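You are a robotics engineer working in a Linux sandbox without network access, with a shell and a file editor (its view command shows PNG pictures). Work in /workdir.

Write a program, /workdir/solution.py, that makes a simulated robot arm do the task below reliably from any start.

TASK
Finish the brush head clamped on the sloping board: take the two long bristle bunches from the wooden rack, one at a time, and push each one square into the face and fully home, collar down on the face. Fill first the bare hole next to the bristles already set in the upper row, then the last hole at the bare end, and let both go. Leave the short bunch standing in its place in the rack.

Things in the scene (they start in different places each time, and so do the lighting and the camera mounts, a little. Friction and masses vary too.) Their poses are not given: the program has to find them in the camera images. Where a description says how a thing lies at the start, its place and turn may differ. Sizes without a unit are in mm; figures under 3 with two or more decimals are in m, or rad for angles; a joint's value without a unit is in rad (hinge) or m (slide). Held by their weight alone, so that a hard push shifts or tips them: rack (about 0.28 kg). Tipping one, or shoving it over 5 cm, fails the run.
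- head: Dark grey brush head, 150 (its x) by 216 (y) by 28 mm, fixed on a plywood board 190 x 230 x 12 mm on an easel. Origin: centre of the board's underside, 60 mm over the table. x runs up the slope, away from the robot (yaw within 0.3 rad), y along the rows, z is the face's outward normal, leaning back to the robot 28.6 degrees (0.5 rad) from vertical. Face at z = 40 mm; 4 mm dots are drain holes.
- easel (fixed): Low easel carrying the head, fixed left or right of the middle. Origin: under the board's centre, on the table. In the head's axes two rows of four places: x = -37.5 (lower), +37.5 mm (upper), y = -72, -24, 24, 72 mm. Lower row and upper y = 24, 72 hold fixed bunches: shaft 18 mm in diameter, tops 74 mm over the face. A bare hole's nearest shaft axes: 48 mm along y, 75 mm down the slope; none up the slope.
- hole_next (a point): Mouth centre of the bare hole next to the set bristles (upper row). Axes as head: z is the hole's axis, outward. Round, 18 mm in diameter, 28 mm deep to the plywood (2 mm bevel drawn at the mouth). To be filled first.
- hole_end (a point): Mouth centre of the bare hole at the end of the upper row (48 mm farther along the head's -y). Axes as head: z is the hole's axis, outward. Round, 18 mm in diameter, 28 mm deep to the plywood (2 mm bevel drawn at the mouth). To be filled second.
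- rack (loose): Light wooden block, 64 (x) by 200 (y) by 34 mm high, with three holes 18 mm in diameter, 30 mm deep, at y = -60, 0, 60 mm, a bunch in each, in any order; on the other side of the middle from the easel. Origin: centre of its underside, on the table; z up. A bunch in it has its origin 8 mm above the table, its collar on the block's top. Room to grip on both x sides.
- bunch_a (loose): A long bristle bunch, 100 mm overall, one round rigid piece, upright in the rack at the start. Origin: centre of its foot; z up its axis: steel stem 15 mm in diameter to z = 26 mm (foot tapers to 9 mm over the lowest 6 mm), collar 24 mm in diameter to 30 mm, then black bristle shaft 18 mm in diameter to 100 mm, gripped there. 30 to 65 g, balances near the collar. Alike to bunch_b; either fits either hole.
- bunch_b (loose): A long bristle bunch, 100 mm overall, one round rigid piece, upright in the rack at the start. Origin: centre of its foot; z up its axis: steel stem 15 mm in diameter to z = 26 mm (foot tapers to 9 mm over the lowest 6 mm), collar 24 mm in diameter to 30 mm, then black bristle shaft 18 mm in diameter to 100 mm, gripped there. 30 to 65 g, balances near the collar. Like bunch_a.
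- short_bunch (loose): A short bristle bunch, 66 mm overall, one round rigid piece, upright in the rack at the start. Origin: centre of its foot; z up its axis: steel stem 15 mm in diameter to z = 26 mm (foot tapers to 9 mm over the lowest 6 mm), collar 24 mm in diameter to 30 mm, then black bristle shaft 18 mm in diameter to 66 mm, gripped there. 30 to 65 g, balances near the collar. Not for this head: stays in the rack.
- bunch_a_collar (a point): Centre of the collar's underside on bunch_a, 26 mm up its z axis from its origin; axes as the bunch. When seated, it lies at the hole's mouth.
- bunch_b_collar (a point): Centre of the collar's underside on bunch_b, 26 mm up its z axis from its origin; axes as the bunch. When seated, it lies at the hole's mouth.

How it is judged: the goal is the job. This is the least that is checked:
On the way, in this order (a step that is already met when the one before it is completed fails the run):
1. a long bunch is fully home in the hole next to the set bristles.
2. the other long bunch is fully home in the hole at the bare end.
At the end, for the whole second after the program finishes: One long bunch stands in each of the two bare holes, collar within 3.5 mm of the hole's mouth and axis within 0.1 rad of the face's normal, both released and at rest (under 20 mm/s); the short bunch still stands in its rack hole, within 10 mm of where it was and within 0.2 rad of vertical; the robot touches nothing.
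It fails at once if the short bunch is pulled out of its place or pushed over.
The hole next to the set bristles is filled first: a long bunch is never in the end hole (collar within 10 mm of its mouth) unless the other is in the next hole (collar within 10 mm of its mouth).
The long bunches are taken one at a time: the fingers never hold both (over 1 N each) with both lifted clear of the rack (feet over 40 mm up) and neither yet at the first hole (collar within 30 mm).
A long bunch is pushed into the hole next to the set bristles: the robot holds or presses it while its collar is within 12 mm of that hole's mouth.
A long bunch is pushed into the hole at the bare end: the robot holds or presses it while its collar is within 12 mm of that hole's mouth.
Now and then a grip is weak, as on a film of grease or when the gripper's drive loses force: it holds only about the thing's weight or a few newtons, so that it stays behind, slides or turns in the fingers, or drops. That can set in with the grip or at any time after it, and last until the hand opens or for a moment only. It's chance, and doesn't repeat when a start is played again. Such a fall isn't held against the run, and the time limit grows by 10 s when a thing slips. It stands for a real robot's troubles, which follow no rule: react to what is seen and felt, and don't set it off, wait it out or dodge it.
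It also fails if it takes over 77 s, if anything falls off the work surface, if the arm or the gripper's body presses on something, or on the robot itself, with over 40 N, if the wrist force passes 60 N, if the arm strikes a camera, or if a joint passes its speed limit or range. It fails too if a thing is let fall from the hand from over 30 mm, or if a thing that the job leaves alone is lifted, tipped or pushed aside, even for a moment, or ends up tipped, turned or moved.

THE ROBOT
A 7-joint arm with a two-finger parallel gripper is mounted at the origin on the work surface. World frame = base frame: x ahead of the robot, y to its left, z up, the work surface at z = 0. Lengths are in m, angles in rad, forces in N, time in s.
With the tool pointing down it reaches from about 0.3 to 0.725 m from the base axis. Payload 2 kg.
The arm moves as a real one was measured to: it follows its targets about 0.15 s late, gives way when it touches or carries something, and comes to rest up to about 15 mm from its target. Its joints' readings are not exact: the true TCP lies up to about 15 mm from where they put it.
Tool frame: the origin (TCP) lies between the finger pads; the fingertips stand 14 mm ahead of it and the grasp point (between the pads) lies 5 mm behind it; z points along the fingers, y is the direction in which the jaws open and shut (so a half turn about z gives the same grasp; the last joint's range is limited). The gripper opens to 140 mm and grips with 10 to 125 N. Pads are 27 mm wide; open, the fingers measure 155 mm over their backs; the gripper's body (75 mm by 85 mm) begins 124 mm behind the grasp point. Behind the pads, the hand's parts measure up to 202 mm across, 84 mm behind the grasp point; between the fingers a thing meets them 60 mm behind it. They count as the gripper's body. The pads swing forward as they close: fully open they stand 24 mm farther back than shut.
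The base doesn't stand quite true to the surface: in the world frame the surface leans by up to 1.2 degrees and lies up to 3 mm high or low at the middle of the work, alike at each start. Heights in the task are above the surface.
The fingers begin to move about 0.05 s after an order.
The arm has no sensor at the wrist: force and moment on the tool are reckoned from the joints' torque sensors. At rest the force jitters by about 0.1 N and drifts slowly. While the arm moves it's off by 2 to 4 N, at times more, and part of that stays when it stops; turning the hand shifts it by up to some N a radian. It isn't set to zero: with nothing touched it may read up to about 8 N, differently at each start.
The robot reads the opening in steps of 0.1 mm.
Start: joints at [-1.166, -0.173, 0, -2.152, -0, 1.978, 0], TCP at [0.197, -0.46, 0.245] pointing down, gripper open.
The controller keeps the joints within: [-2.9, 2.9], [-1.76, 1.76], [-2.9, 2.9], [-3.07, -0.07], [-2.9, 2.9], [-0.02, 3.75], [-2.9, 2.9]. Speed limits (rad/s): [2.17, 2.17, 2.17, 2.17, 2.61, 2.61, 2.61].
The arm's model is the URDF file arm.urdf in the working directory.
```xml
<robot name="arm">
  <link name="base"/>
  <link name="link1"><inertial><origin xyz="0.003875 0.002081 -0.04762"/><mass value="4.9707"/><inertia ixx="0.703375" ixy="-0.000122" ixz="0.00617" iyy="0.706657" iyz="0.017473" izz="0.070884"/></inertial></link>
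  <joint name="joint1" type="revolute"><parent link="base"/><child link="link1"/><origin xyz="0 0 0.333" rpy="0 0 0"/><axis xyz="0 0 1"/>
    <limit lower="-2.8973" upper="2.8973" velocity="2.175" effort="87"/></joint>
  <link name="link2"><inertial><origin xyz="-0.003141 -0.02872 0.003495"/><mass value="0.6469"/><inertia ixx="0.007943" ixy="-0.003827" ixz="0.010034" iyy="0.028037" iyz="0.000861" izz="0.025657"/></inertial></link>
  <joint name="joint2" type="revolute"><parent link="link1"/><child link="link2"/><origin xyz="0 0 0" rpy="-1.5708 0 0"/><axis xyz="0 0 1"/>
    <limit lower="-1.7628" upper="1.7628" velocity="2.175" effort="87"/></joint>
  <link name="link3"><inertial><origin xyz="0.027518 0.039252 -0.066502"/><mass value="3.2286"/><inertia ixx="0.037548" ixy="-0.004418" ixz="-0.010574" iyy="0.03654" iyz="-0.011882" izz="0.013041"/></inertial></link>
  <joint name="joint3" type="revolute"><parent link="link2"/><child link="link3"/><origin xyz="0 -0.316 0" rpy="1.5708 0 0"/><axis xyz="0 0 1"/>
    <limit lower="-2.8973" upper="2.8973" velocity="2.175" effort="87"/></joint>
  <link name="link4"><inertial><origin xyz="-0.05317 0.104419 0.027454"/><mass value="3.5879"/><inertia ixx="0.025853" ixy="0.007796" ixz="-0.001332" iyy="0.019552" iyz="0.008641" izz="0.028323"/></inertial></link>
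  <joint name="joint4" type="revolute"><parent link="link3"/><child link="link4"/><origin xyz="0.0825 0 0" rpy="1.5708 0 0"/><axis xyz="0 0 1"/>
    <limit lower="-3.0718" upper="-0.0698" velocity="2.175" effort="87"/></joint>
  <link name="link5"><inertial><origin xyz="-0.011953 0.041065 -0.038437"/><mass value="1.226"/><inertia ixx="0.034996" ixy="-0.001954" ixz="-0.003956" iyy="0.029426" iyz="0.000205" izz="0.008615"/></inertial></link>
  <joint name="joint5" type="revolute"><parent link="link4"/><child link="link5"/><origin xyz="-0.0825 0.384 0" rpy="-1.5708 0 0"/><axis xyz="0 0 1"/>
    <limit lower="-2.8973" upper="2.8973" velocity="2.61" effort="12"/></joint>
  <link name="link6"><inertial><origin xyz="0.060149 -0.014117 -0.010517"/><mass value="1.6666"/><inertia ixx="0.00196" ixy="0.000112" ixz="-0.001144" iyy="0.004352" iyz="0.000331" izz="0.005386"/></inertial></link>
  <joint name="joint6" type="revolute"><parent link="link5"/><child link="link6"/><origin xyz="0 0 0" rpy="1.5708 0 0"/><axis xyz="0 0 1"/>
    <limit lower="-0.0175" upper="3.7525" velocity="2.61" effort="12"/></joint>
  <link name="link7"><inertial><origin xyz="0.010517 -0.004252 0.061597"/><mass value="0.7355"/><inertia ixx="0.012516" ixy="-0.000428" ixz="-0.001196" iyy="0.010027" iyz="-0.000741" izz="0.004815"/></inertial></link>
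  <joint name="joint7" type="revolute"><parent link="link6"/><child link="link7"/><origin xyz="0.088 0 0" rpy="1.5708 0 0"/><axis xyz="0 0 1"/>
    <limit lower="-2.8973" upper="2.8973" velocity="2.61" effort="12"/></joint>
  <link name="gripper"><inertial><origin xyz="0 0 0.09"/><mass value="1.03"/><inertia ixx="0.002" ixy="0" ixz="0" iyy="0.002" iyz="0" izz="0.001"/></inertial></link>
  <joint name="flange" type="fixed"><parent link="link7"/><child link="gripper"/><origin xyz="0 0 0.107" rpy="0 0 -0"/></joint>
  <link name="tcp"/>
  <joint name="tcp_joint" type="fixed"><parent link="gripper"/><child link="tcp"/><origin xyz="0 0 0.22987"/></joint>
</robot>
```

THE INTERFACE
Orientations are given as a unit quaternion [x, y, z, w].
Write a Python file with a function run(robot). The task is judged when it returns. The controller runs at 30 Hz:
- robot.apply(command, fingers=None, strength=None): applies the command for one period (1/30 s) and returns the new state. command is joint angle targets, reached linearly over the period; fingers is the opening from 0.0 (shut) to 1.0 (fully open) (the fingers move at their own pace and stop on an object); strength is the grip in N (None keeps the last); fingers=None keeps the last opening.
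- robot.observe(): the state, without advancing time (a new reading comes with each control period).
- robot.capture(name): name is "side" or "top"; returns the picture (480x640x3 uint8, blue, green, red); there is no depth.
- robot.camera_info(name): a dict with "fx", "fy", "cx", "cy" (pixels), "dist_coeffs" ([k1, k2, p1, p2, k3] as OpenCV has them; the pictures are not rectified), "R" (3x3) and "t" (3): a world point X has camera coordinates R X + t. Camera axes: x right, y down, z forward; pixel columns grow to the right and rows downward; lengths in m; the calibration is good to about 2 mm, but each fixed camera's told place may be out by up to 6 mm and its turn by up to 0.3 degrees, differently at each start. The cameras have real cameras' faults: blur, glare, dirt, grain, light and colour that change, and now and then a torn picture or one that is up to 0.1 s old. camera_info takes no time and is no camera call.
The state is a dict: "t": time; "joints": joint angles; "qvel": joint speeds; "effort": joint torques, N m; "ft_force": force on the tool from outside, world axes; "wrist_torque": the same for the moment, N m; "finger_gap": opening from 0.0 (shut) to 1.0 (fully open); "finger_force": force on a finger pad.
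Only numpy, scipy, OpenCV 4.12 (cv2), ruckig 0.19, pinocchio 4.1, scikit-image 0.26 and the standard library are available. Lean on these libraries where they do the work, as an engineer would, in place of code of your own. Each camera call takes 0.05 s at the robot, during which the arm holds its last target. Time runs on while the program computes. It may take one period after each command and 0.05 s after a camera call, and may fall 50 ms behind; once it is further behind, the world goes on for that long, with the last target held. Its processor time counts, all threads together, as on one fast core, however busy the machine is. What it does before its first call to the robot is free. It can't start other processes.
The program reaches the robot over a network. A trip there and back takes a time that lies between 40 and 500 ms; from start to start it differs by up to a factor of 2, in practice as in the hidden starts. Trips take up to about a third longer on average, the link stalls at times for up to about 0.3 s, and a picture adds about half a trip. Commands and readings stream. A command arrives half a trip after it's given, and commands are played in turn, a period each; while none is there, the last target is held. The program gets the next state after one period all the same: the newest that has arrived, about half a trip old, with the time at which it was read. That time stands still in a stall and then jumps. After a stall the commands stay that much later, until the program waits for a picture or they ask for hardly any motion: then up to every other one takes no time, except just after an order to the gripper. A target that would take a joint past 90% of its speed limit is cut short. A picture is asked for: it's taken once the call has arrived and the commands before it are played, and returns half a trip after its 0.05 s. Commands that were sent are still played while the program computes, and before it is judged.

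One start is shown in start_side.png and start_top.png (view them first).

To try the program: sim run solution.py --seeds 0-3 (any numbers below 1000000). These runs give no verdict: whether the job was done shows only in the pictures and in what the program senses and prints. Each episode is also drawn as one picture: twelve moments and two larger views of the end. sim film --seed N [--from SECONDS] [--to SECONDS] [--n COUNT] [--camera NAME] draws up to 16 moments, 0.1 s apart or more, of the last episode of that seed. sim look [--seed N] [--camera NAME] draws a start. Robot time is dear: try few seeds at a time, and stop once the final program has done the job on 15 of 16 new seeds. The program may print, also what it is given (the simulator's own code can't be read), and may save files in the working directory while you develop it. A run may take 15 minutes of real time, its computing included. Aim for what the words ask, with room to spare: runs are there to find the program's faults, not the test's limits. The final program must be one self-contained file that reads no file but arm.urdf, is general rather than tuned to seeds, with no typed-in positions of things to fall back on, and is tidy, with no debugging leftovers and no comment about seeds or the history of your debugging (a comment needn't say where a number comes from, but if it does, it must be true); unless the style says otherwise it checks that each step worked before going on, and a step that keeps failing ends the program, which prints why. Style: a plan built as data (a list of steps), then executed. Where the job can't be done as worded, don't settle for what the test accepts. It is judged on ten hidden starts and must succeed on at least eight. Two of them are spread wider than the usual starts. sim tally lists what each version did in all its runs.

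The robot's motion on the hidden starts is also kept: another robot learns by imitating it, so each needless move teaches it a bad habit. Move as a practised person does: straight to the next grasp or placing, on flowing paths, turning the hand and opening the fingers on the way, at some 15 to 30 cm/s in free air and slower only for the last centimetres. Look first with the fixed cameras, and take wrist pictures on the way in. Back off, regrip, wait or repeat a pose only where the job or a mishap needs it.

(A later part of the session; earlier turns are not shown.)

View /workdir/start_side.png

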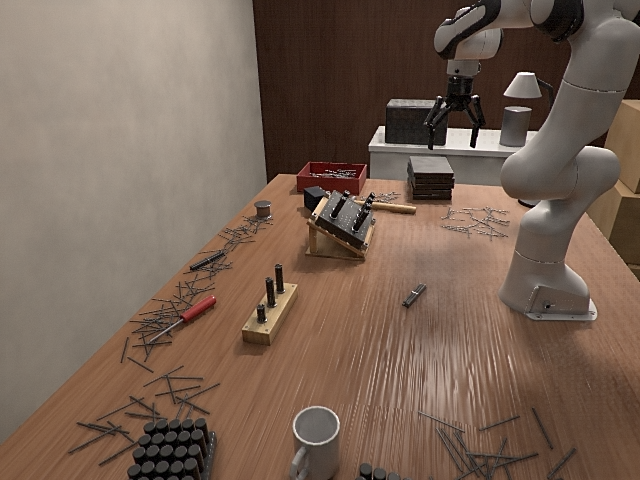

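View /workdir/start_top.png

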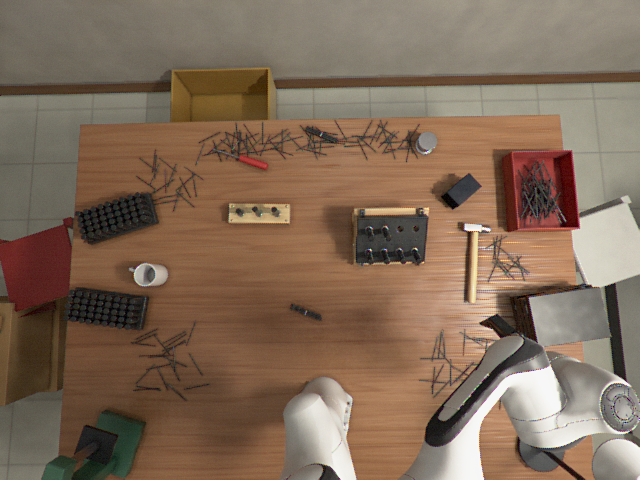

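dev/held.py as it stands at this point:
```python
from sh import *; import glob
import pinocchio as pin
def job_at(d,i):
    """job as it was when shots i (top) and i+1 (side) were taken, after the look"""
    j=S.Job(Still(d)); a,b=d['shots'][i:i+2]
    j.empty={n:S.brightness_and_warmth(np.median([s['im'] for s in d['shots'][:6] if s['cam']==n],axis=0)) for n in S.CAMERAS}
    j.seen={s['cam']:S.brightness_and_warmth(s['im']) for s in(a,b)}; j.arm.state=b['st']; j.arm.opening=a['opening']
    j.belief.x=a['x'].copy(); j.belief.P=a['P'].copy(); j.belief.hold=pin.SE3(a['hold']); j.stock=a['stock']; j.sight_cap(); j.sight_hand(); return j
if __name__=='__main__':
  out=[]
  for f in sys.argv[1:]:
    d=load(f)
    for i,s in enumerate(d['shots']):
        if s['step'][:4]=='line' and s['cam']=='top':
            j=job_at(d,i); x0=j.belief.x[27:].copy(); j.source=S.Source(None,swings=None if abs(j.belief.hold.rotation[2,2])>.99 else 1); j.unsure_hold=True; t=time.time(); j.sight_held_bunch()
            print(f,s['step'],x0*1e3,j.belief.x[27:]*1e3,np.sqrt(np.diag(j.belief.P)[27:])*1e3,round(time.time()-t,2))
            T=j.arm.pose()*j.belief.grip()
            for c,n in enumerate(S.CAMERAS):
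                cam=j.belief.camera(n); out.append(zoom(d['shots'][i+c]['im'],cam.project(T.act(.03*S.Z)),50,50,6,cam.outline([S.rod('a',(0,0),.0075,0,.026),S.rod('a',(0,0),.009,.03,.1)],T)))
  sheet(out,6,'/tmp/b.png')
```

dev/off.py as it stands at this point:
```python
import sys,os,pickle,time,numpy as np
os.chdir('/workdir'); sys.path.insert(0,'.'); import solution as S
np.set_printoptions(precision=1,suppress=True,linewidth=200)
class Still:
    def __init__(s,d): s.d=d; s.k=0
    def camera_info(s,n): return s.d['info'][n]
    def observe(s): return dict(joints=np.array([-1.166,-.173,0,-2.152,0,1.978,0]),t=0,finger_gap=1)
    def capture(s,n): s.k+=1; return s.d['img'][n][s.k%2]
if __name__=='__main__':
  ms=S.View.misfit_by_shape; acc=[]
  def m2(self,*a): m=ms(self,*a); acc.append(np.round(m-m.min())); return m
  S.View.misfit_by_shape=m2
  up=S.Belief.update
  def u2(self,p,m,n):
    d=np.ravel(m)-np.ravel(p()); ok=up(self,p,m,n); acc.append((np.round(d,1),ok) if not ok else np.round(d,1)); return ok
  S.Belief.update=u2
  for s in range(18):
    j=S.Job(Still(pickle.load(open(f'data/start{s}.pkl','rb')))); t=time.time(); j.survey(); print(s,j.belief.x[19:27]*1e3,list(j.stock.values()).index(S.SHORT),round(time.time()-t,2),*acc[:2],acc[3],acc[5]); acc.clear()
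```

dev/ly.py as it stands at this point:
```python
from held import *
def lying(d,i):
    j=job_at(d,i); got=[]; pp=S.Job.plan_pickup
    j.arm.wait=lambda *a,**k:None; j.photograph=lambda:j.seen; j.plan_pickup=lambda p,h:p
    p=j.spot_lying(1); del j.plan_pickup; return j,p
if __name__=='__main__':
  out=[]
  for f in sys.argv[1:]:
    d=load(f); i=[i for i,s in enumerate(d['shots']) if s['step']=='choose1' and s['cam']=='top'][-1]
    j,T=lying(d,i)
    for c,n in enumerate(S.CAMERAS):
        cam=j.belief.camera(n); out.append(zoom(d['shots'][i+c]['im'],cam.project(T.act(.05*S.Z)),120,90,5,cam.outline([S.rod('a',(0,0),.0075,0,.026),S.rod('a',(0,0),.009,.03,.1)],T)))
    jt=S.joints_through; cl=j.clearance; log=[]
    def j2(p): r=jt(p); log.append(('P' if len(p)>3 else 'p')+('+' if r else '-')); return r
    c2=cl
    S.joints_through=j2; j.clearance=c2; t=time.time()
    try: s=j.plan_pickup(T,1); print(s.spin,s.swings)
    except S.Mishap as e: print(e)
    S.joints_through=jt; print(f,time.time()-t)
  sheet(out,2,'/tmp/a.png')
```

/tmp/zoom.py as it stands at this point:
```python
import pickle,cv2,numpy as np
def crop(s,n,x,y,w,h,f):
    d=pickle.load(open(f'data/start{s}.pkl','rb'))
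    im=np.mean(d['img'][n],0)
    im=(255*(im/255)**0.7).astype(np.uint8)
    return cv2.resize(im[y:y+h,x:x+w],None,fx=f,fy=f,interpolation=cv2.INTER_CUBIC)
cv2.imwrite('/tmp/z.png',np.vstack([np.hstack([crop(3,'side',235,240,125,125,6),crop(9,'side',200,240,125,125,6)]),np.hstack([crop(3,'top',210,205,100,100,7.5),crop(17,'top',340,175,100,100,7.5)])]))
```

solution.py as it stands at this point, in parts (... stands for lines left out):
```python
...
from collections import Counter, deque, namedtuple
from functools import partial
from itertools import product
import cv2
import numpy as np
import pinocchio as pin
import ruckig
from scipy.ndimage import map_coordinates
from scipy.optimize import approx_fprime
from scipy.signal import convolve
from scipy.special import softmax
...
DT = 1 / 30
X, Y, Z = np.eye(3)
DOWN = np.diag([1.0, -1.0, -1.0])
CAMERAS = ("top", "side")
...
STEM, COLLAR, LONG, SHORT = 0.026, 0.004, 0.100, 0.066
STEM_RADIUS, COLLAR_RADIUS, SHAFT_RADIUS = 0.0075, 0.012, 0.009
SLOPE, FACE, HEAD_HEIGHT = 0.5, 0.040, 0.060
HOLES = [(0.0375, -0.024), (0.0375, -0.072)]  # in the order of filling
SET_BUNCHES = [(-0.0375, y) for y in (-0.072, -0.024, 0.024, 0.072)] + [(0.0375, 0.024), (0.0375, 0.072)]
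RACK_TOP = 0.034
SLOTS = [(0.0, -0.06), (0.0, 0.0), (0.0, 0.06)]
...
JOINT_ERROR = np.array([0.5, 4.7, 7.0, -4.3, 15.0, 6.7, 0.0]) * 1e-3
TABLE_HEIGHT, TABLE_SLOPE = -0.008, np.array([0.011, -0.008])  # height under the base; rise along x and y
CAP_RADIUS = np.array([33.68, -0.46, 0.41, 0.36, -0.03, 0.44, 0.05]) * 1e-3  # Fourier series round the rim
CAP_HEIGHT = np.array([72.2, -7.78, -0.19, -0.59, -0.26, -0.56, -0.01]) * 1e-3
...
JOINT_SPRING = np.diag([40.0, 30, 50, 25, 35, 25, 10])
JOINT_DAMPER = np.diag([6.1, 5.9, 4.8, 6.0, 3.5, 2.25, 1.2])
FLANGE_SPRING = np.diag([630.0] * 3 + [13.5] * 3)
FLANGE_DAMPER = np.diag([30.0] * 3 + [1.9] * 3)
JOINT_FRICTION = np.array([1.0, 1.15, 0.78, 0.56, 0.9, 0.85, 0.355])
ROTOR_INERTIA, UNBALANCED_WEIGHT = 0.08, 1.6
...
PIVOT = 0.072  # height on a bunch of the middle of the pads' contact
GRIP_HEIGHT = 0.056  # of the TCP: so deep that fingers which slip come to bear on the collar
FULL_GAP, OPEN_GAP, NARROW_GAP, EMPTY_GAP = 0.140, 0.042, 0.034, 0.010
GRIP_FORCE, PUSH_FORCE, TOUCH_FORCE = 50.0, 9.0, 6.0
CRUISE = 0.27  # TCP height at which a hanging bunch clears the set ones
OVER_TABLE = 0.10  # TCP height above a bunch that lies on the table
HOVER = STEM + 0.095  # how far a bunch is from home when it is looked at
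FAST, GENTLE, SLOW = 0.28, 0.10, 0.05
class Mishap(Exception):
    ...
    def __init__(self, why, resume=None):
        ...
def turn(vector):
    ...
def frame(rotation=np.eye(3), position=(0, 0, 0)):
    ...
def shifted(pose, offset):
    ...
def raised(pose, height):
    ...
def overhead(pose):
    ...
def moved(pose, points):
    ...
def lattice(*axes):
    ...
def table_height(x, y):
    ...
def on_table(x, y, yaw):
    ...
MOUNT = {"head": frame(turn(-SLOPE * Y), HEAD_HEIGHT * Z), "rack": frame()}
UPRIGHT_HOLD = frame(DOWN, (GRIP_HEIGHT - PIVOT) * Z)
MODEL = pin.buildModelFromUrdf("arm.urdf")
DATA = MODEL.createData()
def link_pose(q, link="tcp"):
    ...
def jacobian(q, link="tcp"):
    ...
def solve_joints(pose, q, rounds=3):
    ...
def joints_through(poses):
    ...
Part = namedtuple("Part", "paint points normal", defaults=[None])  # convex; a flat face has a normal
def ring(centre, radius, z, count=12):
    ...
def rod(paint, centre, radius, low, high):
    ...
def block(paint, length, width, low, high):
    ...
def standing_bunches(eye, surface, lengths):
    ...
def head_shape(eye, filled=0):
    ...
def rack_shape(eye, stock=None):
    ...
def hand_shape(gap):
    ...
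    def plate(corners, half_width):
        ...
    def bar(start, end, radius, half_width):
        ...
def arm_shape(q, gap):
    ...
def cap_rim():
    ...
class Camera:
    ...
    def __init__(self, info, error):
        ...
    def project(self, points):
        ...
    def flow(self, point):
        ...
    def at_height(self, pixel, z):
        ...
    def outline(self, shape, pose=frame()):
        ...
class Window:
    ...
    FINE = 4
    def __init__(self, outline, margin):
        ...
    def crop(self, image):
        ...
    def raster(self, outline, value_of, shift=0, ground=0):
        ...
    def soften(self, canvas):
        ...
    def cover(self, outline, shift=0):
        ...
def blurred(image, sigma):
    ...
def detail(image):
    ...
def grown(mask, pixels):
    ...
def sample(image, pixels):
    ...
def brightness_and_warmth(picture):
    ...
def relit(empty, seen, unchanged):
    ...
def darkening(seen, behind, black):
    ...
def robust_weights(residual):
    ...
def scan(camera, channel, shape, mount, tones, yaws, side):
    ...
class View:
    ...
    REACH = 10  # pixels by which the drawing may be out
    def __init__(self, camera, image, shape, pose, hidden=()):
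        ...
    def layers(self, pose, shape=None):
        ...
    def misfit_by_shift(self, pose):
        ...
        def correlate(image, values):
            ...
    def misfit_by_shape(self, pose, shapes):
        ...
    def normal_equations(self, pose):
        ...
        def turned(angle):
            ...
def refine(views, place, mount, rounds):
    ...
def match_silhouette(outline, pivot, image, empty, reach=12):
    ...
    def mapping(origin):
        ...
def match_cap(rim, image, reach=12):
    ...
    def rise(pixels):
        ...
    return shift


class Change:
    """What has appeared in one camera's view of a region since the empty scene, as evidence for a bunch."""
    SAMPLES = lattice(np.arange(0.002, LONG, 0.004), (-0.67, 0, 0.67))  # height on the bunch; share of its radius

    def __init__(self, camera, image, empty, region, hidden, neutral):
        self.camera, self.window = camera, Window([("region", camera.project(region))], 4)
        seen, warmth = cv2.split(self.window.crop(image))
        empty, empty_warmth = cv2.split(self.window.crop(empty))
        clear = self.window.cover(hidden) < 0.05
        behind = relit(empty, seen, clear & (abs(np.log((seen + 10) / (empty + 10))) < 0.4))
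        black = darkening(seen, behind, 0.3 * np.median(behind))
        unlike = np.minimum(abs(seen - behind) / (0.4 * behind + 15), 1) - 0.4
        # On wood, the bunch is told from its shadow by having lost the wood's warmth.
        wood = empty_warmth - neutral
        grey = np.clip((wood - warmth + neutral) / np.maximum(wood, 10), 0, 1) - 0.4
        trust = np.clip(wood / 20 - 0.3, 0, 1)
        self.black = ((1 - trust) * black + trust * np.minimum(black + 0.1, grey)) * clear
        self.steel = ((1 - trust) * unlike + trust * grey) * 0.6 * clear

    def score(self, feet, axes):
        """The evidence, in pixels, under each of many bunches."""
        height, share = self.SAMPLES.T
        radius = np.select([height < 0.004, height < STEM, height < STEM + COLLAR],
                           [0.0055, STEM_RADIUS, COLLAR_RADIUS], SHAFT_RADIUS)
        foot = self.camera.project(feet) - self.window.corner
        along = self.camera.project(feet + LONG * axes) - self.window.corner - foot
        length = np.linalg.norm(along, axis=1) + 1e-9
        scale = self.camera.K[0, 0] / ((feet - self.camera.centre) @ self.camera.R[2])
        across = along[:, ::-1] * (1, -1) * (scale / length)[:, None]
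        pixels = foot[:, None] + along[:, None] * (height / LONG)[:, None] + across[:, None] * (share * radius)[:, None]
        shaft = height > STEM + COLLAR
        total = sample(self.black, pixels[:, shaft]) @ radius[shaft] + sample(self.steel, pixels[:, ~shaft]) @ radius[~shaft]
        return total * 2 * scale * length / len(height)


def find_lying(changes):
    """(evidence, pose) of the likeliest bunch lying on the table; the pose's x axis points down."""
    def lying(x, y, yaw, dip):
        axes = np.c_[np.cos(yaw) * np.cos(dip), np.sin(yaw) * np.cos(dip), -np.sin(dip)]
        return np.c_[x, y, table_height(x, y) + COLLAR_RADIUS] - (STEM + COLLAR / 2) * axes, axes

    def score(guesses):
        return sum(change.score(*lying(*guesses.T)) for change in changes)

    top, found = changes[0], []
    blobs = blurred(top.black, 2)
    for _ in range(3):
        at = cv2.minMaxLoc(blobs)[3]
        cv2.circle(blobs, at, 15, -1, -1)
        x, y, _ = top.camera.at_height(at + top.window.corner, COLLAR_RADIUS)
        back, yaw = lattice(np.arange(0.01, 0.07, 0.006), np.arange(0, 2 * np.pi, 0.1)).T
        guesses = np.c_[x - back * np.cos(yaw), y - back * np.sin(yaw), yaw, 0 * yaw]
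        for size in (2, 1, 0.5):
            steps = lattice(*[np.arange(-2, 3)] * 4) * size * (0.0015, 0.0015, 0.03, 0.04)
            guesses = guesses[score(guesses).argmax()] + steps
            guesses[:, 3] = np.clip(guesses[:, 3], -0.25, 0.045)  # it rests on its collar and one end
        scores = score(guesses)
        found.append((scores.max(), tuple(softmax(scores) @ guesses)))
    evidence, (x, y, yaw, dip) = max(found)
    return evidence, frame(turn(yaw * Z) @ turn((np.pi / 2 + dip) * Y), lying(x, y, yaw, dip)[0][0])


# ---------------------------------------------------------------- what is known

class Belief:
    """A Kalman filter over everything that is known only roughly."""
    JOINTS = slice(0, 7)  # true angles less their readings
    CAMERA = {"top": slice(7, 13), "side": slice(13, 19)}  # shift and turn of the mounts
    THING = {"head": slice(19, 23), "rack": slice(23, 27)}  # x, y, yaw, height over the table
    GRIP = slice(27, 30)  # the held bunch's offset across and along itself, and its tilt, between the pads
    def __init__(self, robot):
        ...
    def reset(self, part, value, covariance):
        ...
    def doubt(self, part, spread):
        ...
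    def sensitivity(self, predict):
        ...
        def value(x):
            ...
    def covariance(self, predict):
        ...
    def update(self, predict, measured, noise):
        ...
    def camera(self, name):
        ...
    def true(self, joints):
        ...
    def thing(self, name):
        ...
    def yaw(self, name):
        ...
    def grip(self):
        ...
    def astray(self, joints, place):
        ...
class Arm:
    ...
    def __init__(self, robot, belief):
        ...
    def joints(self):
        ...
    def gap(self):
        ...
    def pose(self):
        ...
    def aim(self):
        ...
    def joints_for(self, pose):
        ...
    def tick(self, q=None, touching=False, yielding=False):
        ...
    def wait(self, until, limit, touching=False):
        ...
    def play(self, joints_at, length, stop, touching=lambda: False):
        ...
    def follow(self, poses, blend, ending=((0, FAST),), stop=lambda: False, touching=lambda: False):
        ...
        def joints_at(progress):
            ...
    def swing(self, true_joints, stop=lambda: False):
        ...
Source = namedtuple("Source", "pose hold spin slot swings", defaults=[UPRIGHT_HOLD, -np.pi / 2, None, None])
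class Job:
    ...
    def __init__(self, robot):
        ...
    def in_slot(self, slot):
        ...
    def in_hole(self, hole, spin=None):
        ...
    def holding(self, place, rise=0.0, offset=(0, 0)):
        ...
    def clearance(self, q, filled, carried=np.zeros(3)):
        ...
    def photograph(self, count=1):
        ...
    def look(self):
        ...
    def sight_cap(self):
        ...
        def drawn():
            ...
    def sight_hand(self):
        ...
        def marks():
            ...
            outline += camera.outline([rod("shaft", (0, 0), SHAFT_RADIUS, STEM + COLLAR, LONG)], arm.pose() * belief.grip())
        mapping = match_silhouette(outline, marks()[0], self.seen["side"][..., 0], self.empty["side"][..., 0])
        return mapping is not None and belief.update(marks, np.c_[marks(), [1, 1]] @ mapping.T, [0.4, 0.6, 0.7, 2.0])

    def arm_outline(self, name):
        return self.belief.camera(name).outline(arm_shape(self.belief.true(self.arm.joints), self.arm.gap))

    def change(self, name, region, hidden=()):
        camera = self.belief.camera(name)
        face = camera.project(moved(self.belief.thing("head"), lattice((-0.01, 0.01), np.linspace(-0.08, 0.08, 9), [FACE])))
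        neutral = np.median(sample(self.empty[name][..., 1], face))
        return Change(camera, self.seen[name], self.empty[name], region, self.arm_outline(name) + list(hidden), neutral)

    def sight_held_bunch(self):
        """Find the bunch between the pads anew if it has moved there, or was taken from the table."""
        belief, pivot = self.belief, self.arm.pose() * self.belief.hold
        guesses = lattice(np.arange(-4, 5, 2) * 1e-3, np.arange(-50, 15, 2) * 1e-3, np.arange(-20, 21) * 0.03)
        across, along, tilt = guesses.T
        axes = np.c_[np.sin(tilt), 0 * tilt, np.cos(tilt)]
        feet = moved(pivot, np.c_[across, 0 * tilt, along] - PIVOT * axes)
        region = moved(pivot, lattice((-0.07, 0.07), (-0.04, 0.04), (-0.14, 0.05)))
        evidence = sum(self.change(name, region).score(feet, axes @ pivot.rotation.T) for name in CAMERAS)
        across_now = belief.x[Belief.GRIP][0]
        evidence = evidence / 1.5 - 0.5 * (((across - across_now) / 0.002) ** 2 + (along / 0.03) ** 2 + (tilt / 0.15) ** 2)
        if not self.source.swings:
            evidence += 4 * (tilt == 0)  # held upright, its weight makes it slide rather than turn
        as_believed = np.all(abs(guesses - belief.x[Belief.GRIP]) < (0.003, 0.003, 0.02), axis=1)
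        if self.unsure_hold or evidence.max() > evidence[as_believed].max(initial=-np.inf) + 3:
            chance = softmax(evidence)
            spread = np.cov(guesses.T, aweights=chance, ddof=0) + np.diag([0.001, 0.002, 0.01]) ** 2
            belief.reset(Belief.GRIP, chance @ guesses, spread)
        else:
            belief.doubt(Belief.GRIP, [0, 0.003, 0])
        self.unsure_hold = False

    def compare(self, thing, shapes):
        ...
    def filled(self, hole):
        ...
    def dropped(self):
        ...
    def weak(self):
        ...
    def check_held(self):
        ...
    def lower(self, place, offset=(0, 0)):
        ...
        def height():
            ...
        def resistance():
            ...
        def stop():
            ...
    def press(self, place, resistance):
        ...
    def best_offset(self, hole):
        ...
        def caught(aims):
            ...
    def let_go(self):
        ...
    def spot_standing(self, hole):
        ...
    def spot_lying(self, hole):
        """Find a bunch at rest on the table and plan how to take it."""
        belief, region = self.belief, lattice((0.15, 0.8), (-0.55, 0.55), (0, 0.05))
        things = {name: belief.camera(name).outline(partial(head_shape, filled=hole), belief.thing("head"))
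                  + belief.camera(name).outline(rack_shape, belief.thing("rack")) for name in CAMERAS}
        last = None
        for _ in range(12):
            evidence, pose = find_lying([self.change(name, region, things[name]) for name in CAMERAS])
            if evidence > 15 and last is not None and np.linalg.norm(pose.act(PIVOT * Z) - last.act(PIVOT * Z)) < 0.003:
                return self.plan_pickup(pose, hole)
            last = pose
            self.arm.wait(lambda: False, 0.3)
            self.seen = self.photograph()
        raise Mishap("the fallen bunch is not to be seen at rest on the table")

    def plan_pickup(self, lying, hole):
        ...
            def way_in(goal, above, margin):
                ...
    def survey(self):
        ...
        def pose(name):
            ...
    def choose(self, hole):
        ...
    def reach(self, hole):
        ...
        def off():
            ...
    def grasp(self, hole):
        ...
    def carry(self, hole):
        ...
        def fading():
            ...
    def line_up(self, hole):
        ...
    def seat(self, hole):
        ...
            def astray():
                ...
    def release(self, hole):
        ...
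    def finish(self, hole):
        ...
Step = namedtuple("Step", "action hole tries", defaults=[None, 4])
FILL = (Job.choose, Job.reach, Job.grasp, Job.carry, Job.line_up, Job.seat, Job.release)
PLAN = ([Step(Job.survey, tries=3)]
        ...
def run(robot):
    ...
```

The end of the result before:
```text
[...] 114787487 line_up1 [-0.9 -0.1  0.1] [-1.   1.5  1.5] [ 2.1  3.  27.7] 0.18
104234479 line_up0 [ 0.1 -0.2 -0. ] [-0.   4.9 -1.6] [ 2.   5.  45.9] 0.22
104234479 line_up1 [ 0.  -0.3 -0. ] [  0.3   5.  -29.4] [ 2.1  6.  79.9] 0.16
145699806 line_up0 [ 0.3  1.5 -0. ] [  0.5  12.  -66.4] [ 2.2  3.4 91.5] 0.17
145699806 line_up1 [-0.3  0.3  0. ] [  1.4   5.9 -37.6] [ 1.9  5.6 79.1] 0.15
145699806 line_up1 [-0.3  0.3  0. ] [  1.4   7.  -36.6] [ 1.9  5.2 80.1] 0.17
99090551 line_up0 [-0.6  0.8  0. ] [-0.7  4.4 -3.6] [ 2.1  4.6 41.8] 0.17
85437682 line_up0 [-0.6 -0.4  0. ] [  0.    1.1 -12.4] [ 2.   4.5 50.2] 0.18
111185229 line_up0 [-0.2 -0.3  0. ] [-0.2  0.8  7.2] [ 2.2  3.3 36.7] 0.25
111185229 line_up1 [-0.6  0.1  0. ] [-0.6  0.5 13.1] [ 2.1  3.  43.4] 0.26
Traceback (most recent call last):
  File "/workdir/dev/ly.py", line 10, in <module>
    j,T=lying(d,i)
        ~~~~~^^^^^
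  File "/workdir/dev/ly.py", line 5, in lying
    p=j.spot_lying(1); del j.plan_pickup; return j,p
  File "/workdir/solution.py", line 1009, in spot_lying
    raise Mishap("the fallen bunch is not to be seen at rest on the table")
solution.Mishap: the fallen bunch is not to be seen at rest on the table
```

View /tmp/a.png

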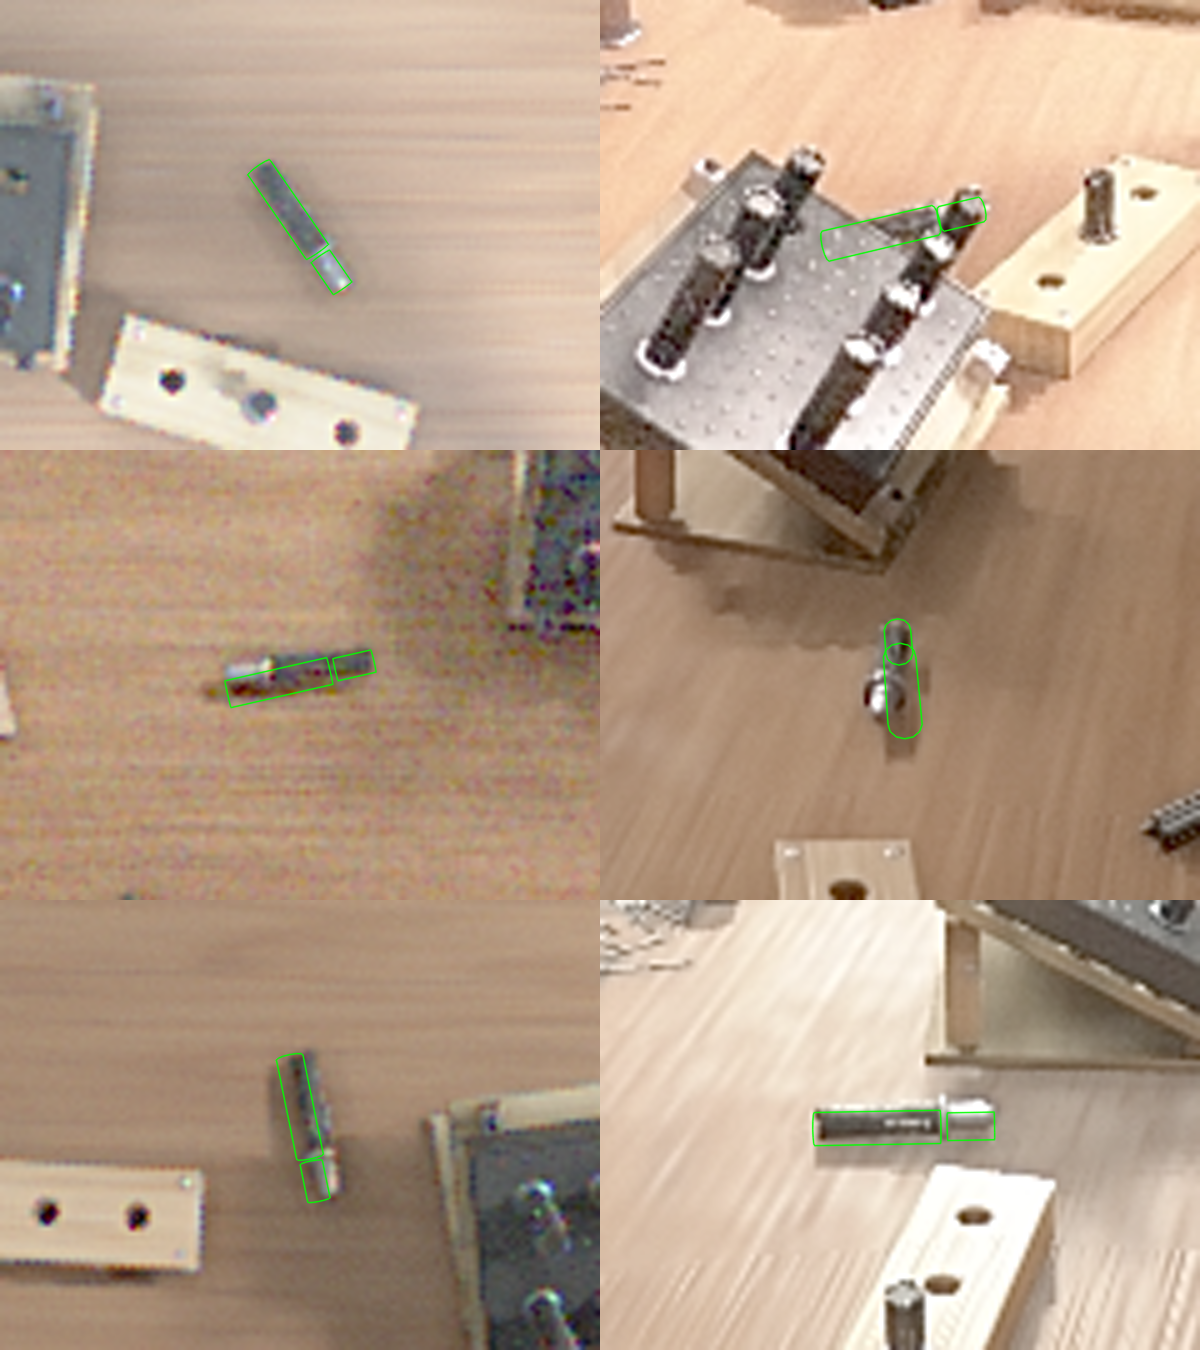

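```bash
cd /workdir/dev; cat > ev.py <<'E'
from held import *
out=[]
for f,c in(('145699806',(.56,-.115)),('99090551',(.48,-.045)),('85437682',(.6,.01))):
    d=load(f); i=[i for i,s in enumerate(d['shots']) if s['step']=='choose1' and s['cam']=='top'][-1]; j=job_at(d,i)
    for k,n in enumerate(S.CAMERAS):
        cam=j.belief.camera(n); px=cam.project([*c,.01]); s,e=j.seen[n],j.empty[n]
        face = cam.project(S.moved(j.belief.thing("head"), S.lattice((-0.01, 0.01), np.linspace(-0.08, 0.08, 9), [S.FACE]))); print(f,n,np.median(S.sample(e[...,1],face)),S.sample(e[...,1],px[None]))
        g=lambda a:np.dstack([np.clip(a,0,255).astype(np.uint8)]*3)
        out+=[zoom(a,px,56,46,5) for a in(d['shots'][i+k]['im'],g(255*(s[...,0]/(e[...,0]+1)/1.5)**1.67),g(255*np.clip(.7+(s[...,1]-e[...,1])/60,0,1)**1.67))]
sheet(out,6,'/tmp/a.png')
E
python3 ev.py
```

View /tmp/a.png

```text
145699806 top -10.878612 [21.6]
145699806 side 7.782201 [42.8]
99090551 top -1.5500789 [37.2]
99090551 side 10.6301 [38.1]
85437682 top -2.021502 [35.3]
85437682 side 3.6199253 [14.9]
```

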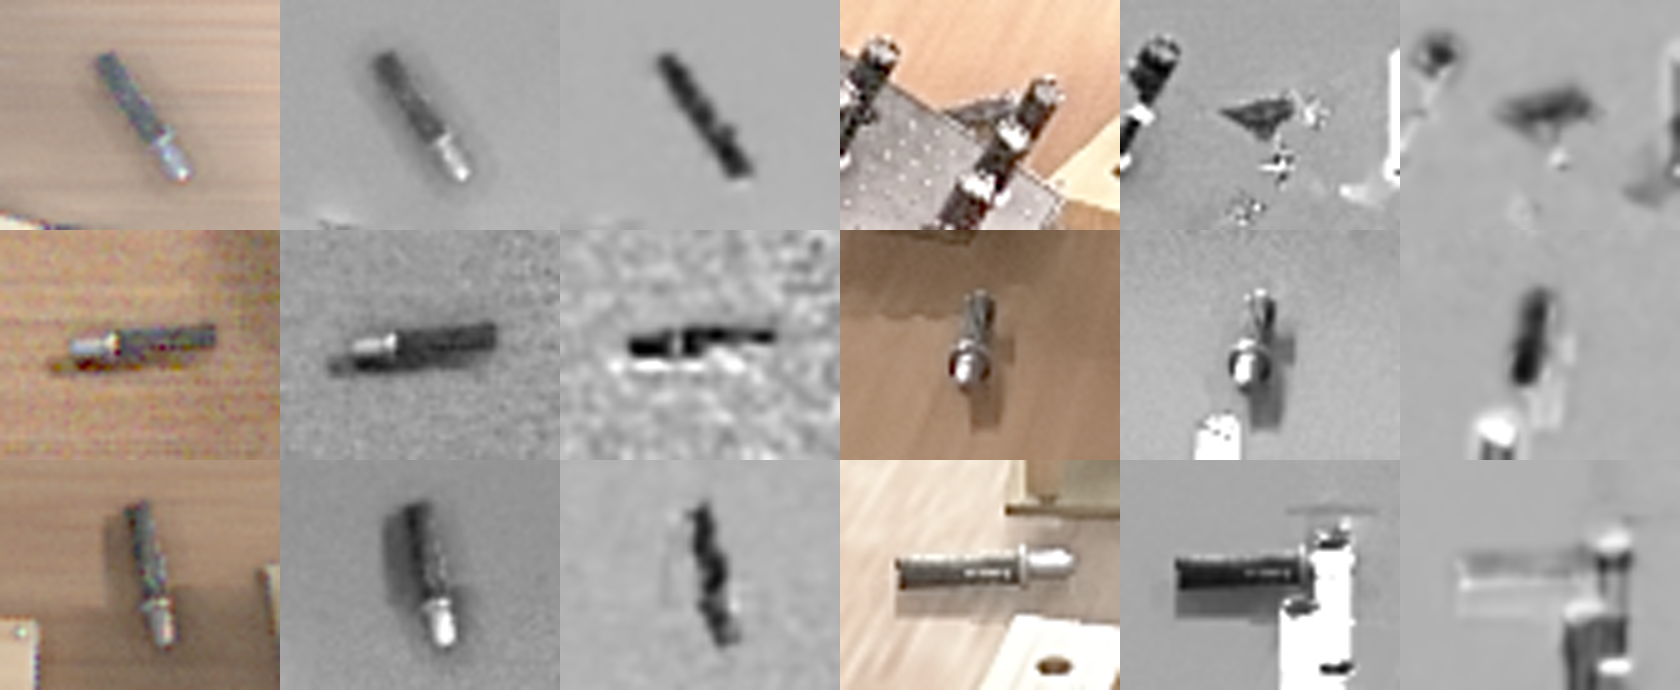

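```bash
cd /workdir; python3 - <<'E'
s=open('solution.py').read()
old=s[s.index("    def __init__(self, camera, image, empty, region, hidden, neutral):"):s.index("    def score(self, feet, axes):")]
new='''    def __init__(self, camera, image, empty, region, hidden, lying):
        self.camera, self.window = camera, Window([("region", camera.project(region))], 4)
        seen, warmth = cv2.split(self.window.crop(image))
        empty, empty_warmth = cv2.split(self.window.crop(empty))
        clear = self.window.cover(hidden) < 0.05
        behind = relit(empty, seen, clear & (abs(np.log((seen + 10) / (empty + 10))) < 0.4))
        cooling = empty_warmth - warmth - np.median(empty_warmth - warmth)
        if lying:  # it is as dark as its shadow there, but the shadow keeps the wood's warmth
            grey = np.clip(cooling / 18, -0.2, 1) - 0.4
            dark = np.clip(0.85 - seen / (behind + 1), -0.3, 0.3) * 0.8
            self.black, self.steel = (grey + dark) * clear, (grey - dark) * clear
        else:
            unlike = np.hypot((seen - behind) / (0.4 * behind + 15), cooling / 20)
            self.black = darkening(seen, behind, 0.3 * np.median(behind)) * clear
            self.steel = (np.minimum(unlike, 1) - 0.45) * 0.6 * clear

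'''
s=s.replace(old,new)
old=s[s.index("    def change(self, name"):s.index("    def sight_held_bunch")]
new='''    def change(self, name, region, hidden=(), lying=False):
        return Change(self.belief.camera(name), self.seen[name], self.empty[name], region,
                      self.arm_outline(name) + list(hidden), lying)

'''
s=s.replace(old,new)
s=s.replace("self.change(name, region, things[name]) for","self.change(name, region, things[name], True) for")
s=s.replace("if evidence > 15 and last","print(evidence) or None\n            if evidence > 15 and last") if 0 else s
open('solution.py','w').write(s)
E
cd dev; cat >> ly.py <<'E'
E
sed -i 's/^def lying(d,i):/fl=S.find_lying\ndef f2(c): r=fl(c); print("evidence",r[0],r[1].rotation[:,2]*100); return r\nS.find_lying=f2\ndef lying(d,i):/' ly.py; python3 ly.py 145699806 99090551 85437682; python3 held.py 138348972 104978746 114787487 104234479 145699806 99090551 85437682 111185229
```

View /tmp/a.png

```text
evidence 144.51668131485212 [82.  56.2 10.5]
evidence 144.51668131485212 [82.  56.2 10.5]
0.0 (array([-0. ,  0.2,  0. , -1.5, -0.3,  1.3,  2.5]), array([ 0.1,  0.2, -0. , -1.5,  0.1,  1.3,  0.2]))
145699806 3.1775665283203125
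evidence 159.9471539631831 [  9.9 -98.9  10.7]
evidence 159.9471539631831 [  9.9 -98.9  10.7]
3.141592653589793 (array([-0.5,  0.1, -0. , -1.8,  0.6,  1.5,  0.9]), array([-0.5,  0.2,  0. , -1.5, -0.1,  1.5,  2.7]))
99090551 3.615347385406494
evidence 89.33396605584757 [97.4 21.3  8.1]
evidence 89.33396605584757 [97.4 21.3  8.1]
the fallen bunch lies where the hand cannot take it
85437682 0.5236773490905762
138348972 line_up0 [-0.5 -0.2  0. ] [ 0.5 -7.4 -0. ] [ 1.9  2.9 18.4] 0.28
138348972 line_up1 [-0.8 -0.2  0.1] [-0.1 -2.2 -2.8] [ 2.   3.  25.3] 0.23
104978746 line_up0 [-0.3  0.1  0. ] [-0.2 -0.7  2.9] [ 2.   4.2 43.5] 0.24
104978746 line_up1 [-0.4 -0.   0. ] [-0.3 -0.6 -0.6] [ 2.   4.2 31.1] 0.24
114787487 line_up0 [ 1.  -0.2 -0.1] [ 1.6 -1.4  2.1] [ 2.1  2.8 32. ] 0.26
114787487 line_up1 [-0.9 -0.1  0.1] [-0.6 -1.   2.6] [ 2.2  2.8 27.5] 0.24
104234479 line_up0 [ 0.1 -0.2 -0. ] [ 0.2 -0.2  8. ] [ 2.   4.1 37.3] 0.25
104234479 line_up1 [ 0.  -0.3 -0. ] [ 0.4 -1.2 -7.8] [ 2.   4.5 43.4] 0.25
145699806 line_up0 [ 0.3  1.5 -0. ] [  1.2   0.3 -10.8] [ 2.1  3.6 39.1] 0.26
145699806 line_up1 [-0.3  0.3  0. ] [-0.5 -0.3  0.2] [ 1.7  2.8 34.5] 0.25
145699806 line_up1 [-0.3  0.3  0. ] [-0.5 -0.2 -0.5] [ 1.7  2.8 33.8] 0.27
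99090551 line_up0 [-0.6  0.8  0. ] [-0.7  2.4  5.8] [ 2.1  4.3 52.7] 0.26
85437682 line_up0 [-0.6 -0.4  0. ] [ 0.1 -1.6 -4.5] [ 2.   3.9 33.3] 0.25
111185229 line_up0 [-0.2 -0.3  0. ] [-0.   0.3  8.2] [ 2.2  3.  33. ] 0.26
111185229 line_up1 [-0.6  0.1  0. ] [-0.4 -0.2  5.6] [ 2.1  3.1 31.4] 0.24
```

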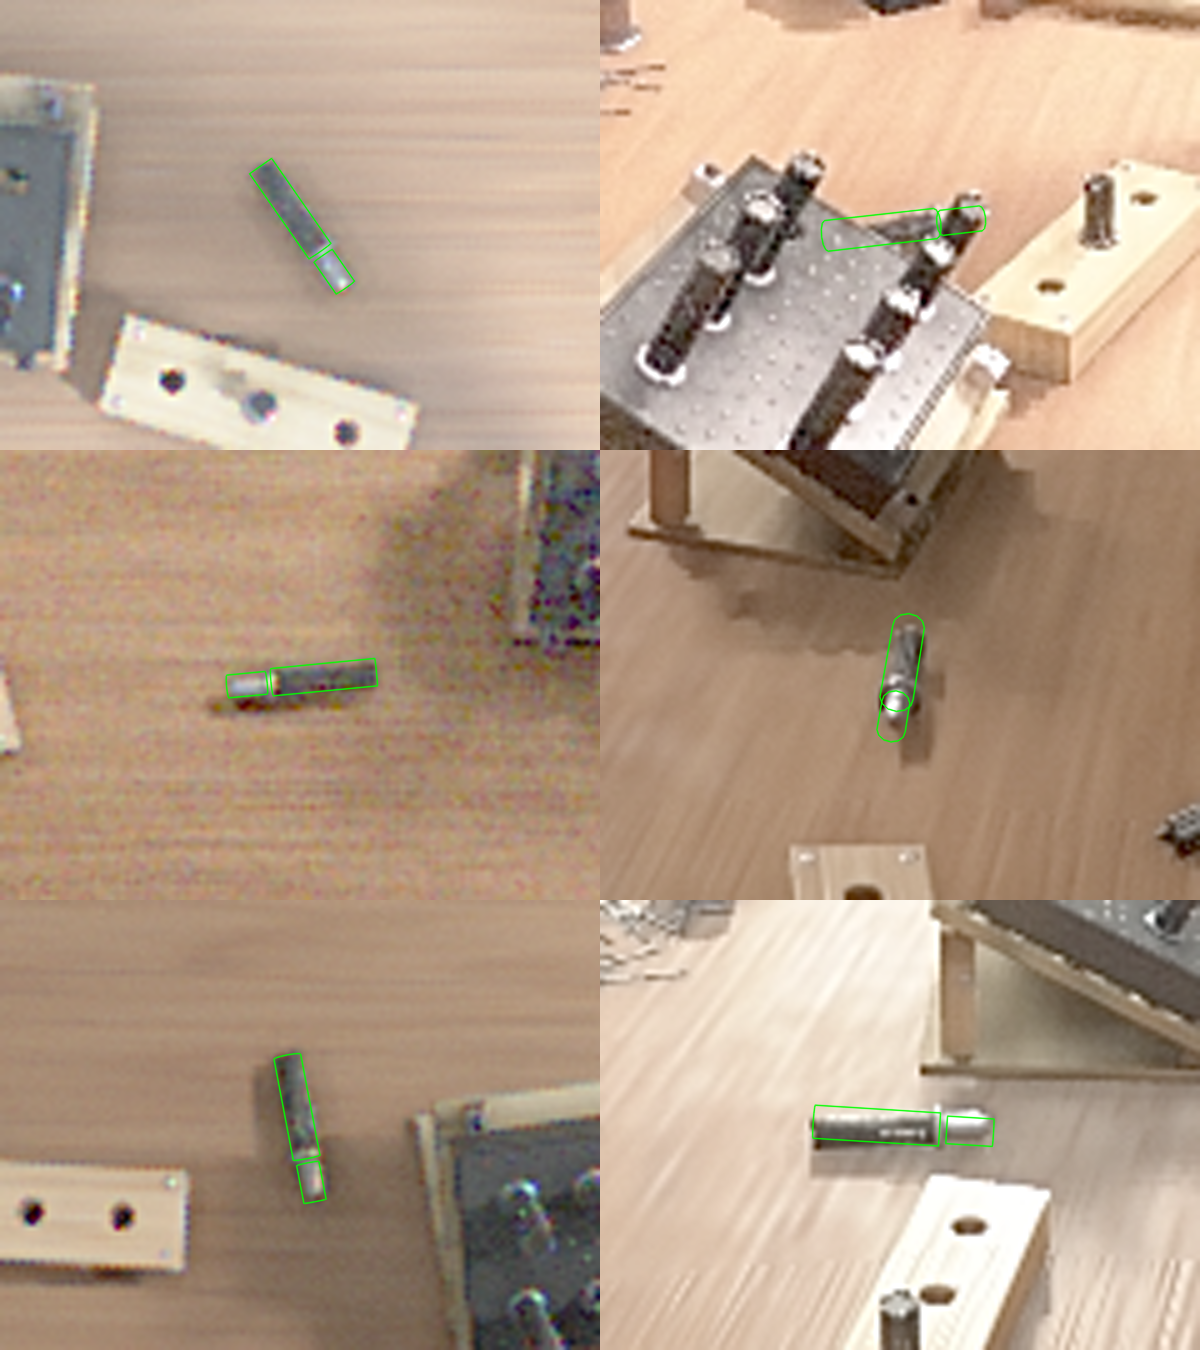

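```bash
cd /workdir; python3 - <<'E'
s=open('solution.py').read()
old=s[s.index("def find_lying"):s.index("# ---------------------------------------------------------------- what is known")]
new='''def find_lying(changes):
    """(evidence, pose) of the likeliest bunch lying on the table; the pose's x axis points down."""
    dip = (COLLAR_RADIUS - SHAFT_RADIUS) / (LONG - STEM - COLLAR)  # it rests on its collar and its crown

    def feet_and_axes(x, y, yaw):
        axes = np.c_[np.cos(yaw) * np.cos(dip), np.sin(yaw) * np.cos(dip), 0 * yaw - np.sin(dip)]
        return np.c_[x, y, table_height(x, y) + COLLAR_RADIUS] - (STEM + COLLAR) * axes, axes

    def score(guesses):
        return sum(change.score(*feet_and_axes(*guesses.T)) for change in changes)

    top, found = changes[0], []
    blobs = blurred(top.black, 2)
    for _ in range(3):
        at = cv2.minMaxLoc(blobs)[3]
        cv2.circle(blobs, at, 15, -1, -1)
        x, y, _ = top.camera.at_height(at + top.window.corner, COLLAR_RADIUS)
        back, yaw = lattice(np.arange(-0.02, 0.07, 0.006), np.arange(0, 2 * np.pi, 0.1)).T
        guesses = np.c_[x - back * np.cos(yaw), y - back * np.sin(yaw), yaw]
        for size in (2, 0.5):
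            steps = lattice(*[np.arange(-3, 4)] * 3) * size * (0.0015, 0.0015, 0.03)
            guesses = guesses[score(guesses).argmax()] + steps
        scores = score(guesses)
        found.append((scores.max(), tuple(softmax(scores) @ guesses)))
    evidence, (x, y, yaw) = max(found)
    return evidence, frame(turn(yaw * Z) @ turn((np.pi / 2 + dip) * Y), feet_and_axes(x, y, yaw)[0][0])


'''
s=s.replace(old,new).replace("if evidence > 15 and last","if evidence > 25 and last")
open('solution.py','w').write(s)
E
cd dev; cat > pl.py <<'E'
from off import *
from multiprocessing import Pool
def one(s):
    j=S.Job(Still(pickle.load(open(f'data/start{s}.pkl','rb')))); j.survey(); j.stock={k:v for k,v in j.stock.items() if v==S.SHORT}; rng=np.random.default_rng(s); o=[]
    H,R=j.belief.thing('head'),j.belief.thing('rack')
    while len(o)<6:
        u=rng.uniform(.2,.8); p=H.translation*u+R.translation*(1-u)+rng.normal(size=3)*.07; yaw=rng.uniform(-np.pi,np.pi)
        T=S.frame(S.turn(yaw*S.Z)@S.turn((np.pi/2+.043)*S.Y),(p[0],p[1],S.table_height(*p[:2])+.013)); P=S.moved(T,[[0,0,z] for z in(0,.05,.1)])
        if (abs(S.moved(H.inverse(),P)[:,:2]-[-.025,0])<[.1,.125]).all(1).any() or (abs(S.moved(R.inverse(),P)[:,:2])<[.042,.11]).all(1).any(): continue
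        t=time.time()
        try: r=j.plan_pickup(T,1); lean=np.arccos(-(r.pose*(r.hold).inverse()).rotation[2,2]); o.append((s,*p[:2],yaw,round(lean,1),time.time()-t))
        except S.Mishap: o.append((s,*p[:2],yaw,-1,time.time()-t))
    return o
if __name__=='__main__':
    r=np.array(sum(Pool(4).map(one,range(18)),[])); np.set_printoptions(precision=2); print(r[r[:,4]<0]); print(np.unique(r[:,4],return_counts=True),r[:,5].mean())
E
OMP_NUM_THREADS=1 python3 pl.py
```

```text
[[ 0.    0.54 -0.   -0.49 -1.    0.2 ]
 [ 0.    0.69  0.    0.72 -1.    0.04]
 [ 0.    0.5  -0.1   0.16 -1.    0.29]
 [ 1.    0.52  0.13 -2.97 -1.    0.43]
 [ 1.    0.71  0.03  0.71 -1.    0.03]
 [ 1.    0.61  0.15 -2.75 -1.    0.09]
 [ 2.    0.58  0.09  0.63 -1.    0.28]
 [ 2.    0.59  0.04  0.99 -1.    1.49]
 [ 2.    0.59  0.01 -0.49 -1.    0.75]
 [ 2.    0.6   0.14 -0.39 -1.    0.46]
 [ 2.    0.78 -0.06 -1.91 -1.    0.18]
 [ 3.    0.35 -0.12 -2.55 -1.    0.13]
 [ 3.    0.36 -0.07 -2.43 -1.    0.06]
 [ 3.    0.5   0.08 -1.3  -1.    0.26]
 [ 4.    0.42  0.02  0.68 -1.    0.88]
 [ 4.    0.49 -0.09 -0.01 -1.    0.1 ]
 [ 4.    0.58 -0.07  0.84 -1.    0.26]
 [ 5.    0.44  0.06 -2.8  -1.    0.03]
 [ 5.    0.42  0.07 -3.03 -1.    0.03]
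 [ 5.    0.58  0.02 -2.47 -1.    0.18]
 [ 5.    0.61  0.02  3.07 -1.    0.04]
 [ 6.    0.4   0.08 -2.84 -1.    0.03]
 [ 6.    0.43  0.08 -2.47 -1.    0.03]
 [ 6.    0.52  0.06  2.96 -1.    0.85]
 [ 6.    0.48 -0.    2.4  -1.    1.38]
 [ 7.    0.53 -0.1   0.03 -1.    0.16]
 [ 7.    0.4  -0.08  3.07 -1.    0.02]
 [ 7.    0.32 -0.09  0.09 -1.    0.36]
 [ 8.    0.44 -0.07  2.32 -1.    1.16]
 [ 8.    0.47  0.07 -0.13 -1.    0.14]
 [ 8.    0.38 -0.05 -2.54 -1.    0.04]
 [ 8.    0.65 -0.05 -2.82 -1.    0.21]
 [ 8.    0.6   0.05 -1.41 -1.    0.65]
 [ 9.    0.64  0.01  3.04 -1.    0.05]
 [ 9.    0.6  -0.02  2.71 -1.    0.18]
 [ 9.    0.59 -0.04  0.85 -1.    0.12]
 [ 9.    0.58 -0.08  0.36 -1.    0.17]
 [10.    0.43  0.05  0.11 -1.    0.37]
 [10.    0.37  0.13 -2.28 -1.    0.03]
 [10.    0.47  0.06  0.15 -1.    0.26]
 [11.    0.48 -0.11  0.77 -1.    0.17]
 [11.    0.5  -0.08  0.31 -1.    0.24]
 [11.    0.43 -0.02 -0.44 -1.    0.32]
 [12.    0.58  0.03 -1.96 -1.    0.2 ]
 [13.    0.29  0.12 -2.66 -1.    0.03]
 [13.    0.59 -0.   -0.28 -1.    0.14]
 [13.    0.41 -0.01  2.8  -1.    0.04]
 [13.    0.55 -0.   -0.51 -1.    0.25]
 [14.    0.52  0.05  0.46 -1.    0.2 ]
 [15.    0.76 -0.01 -3.03 -1.    0.17]
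 [15.    0.68 -0.02  3.13 -1.    0.05]
 [16.    0.43 -0.09  2.85 -1.    0.02]
 [16.    0.52 -0.05  2.61 -1.    0.16]
 [16.    0.46 -0.02 -3.1  -1.    0.02]
 [16.    0.59 -0.09  2.49 -1.    0.17]
 [16.    0.43 -0.06 -1.42 -1.    0.27]
 [17.    0.48 -0.   -3.05 -1.    0.46]
 [17.    0.53 -0.05 -0.13 -1.    0.08]
 [17.    0.45 -0.02  0.32 -1.    0.61]
 [17.    0.47  0.04  0.3  -1.    0.42]]
(array([-1. ,  0.2,  0.4,  0.6,  0.8]), array([60,  2,  7, 10, 29])) 1.0100527847254719
```

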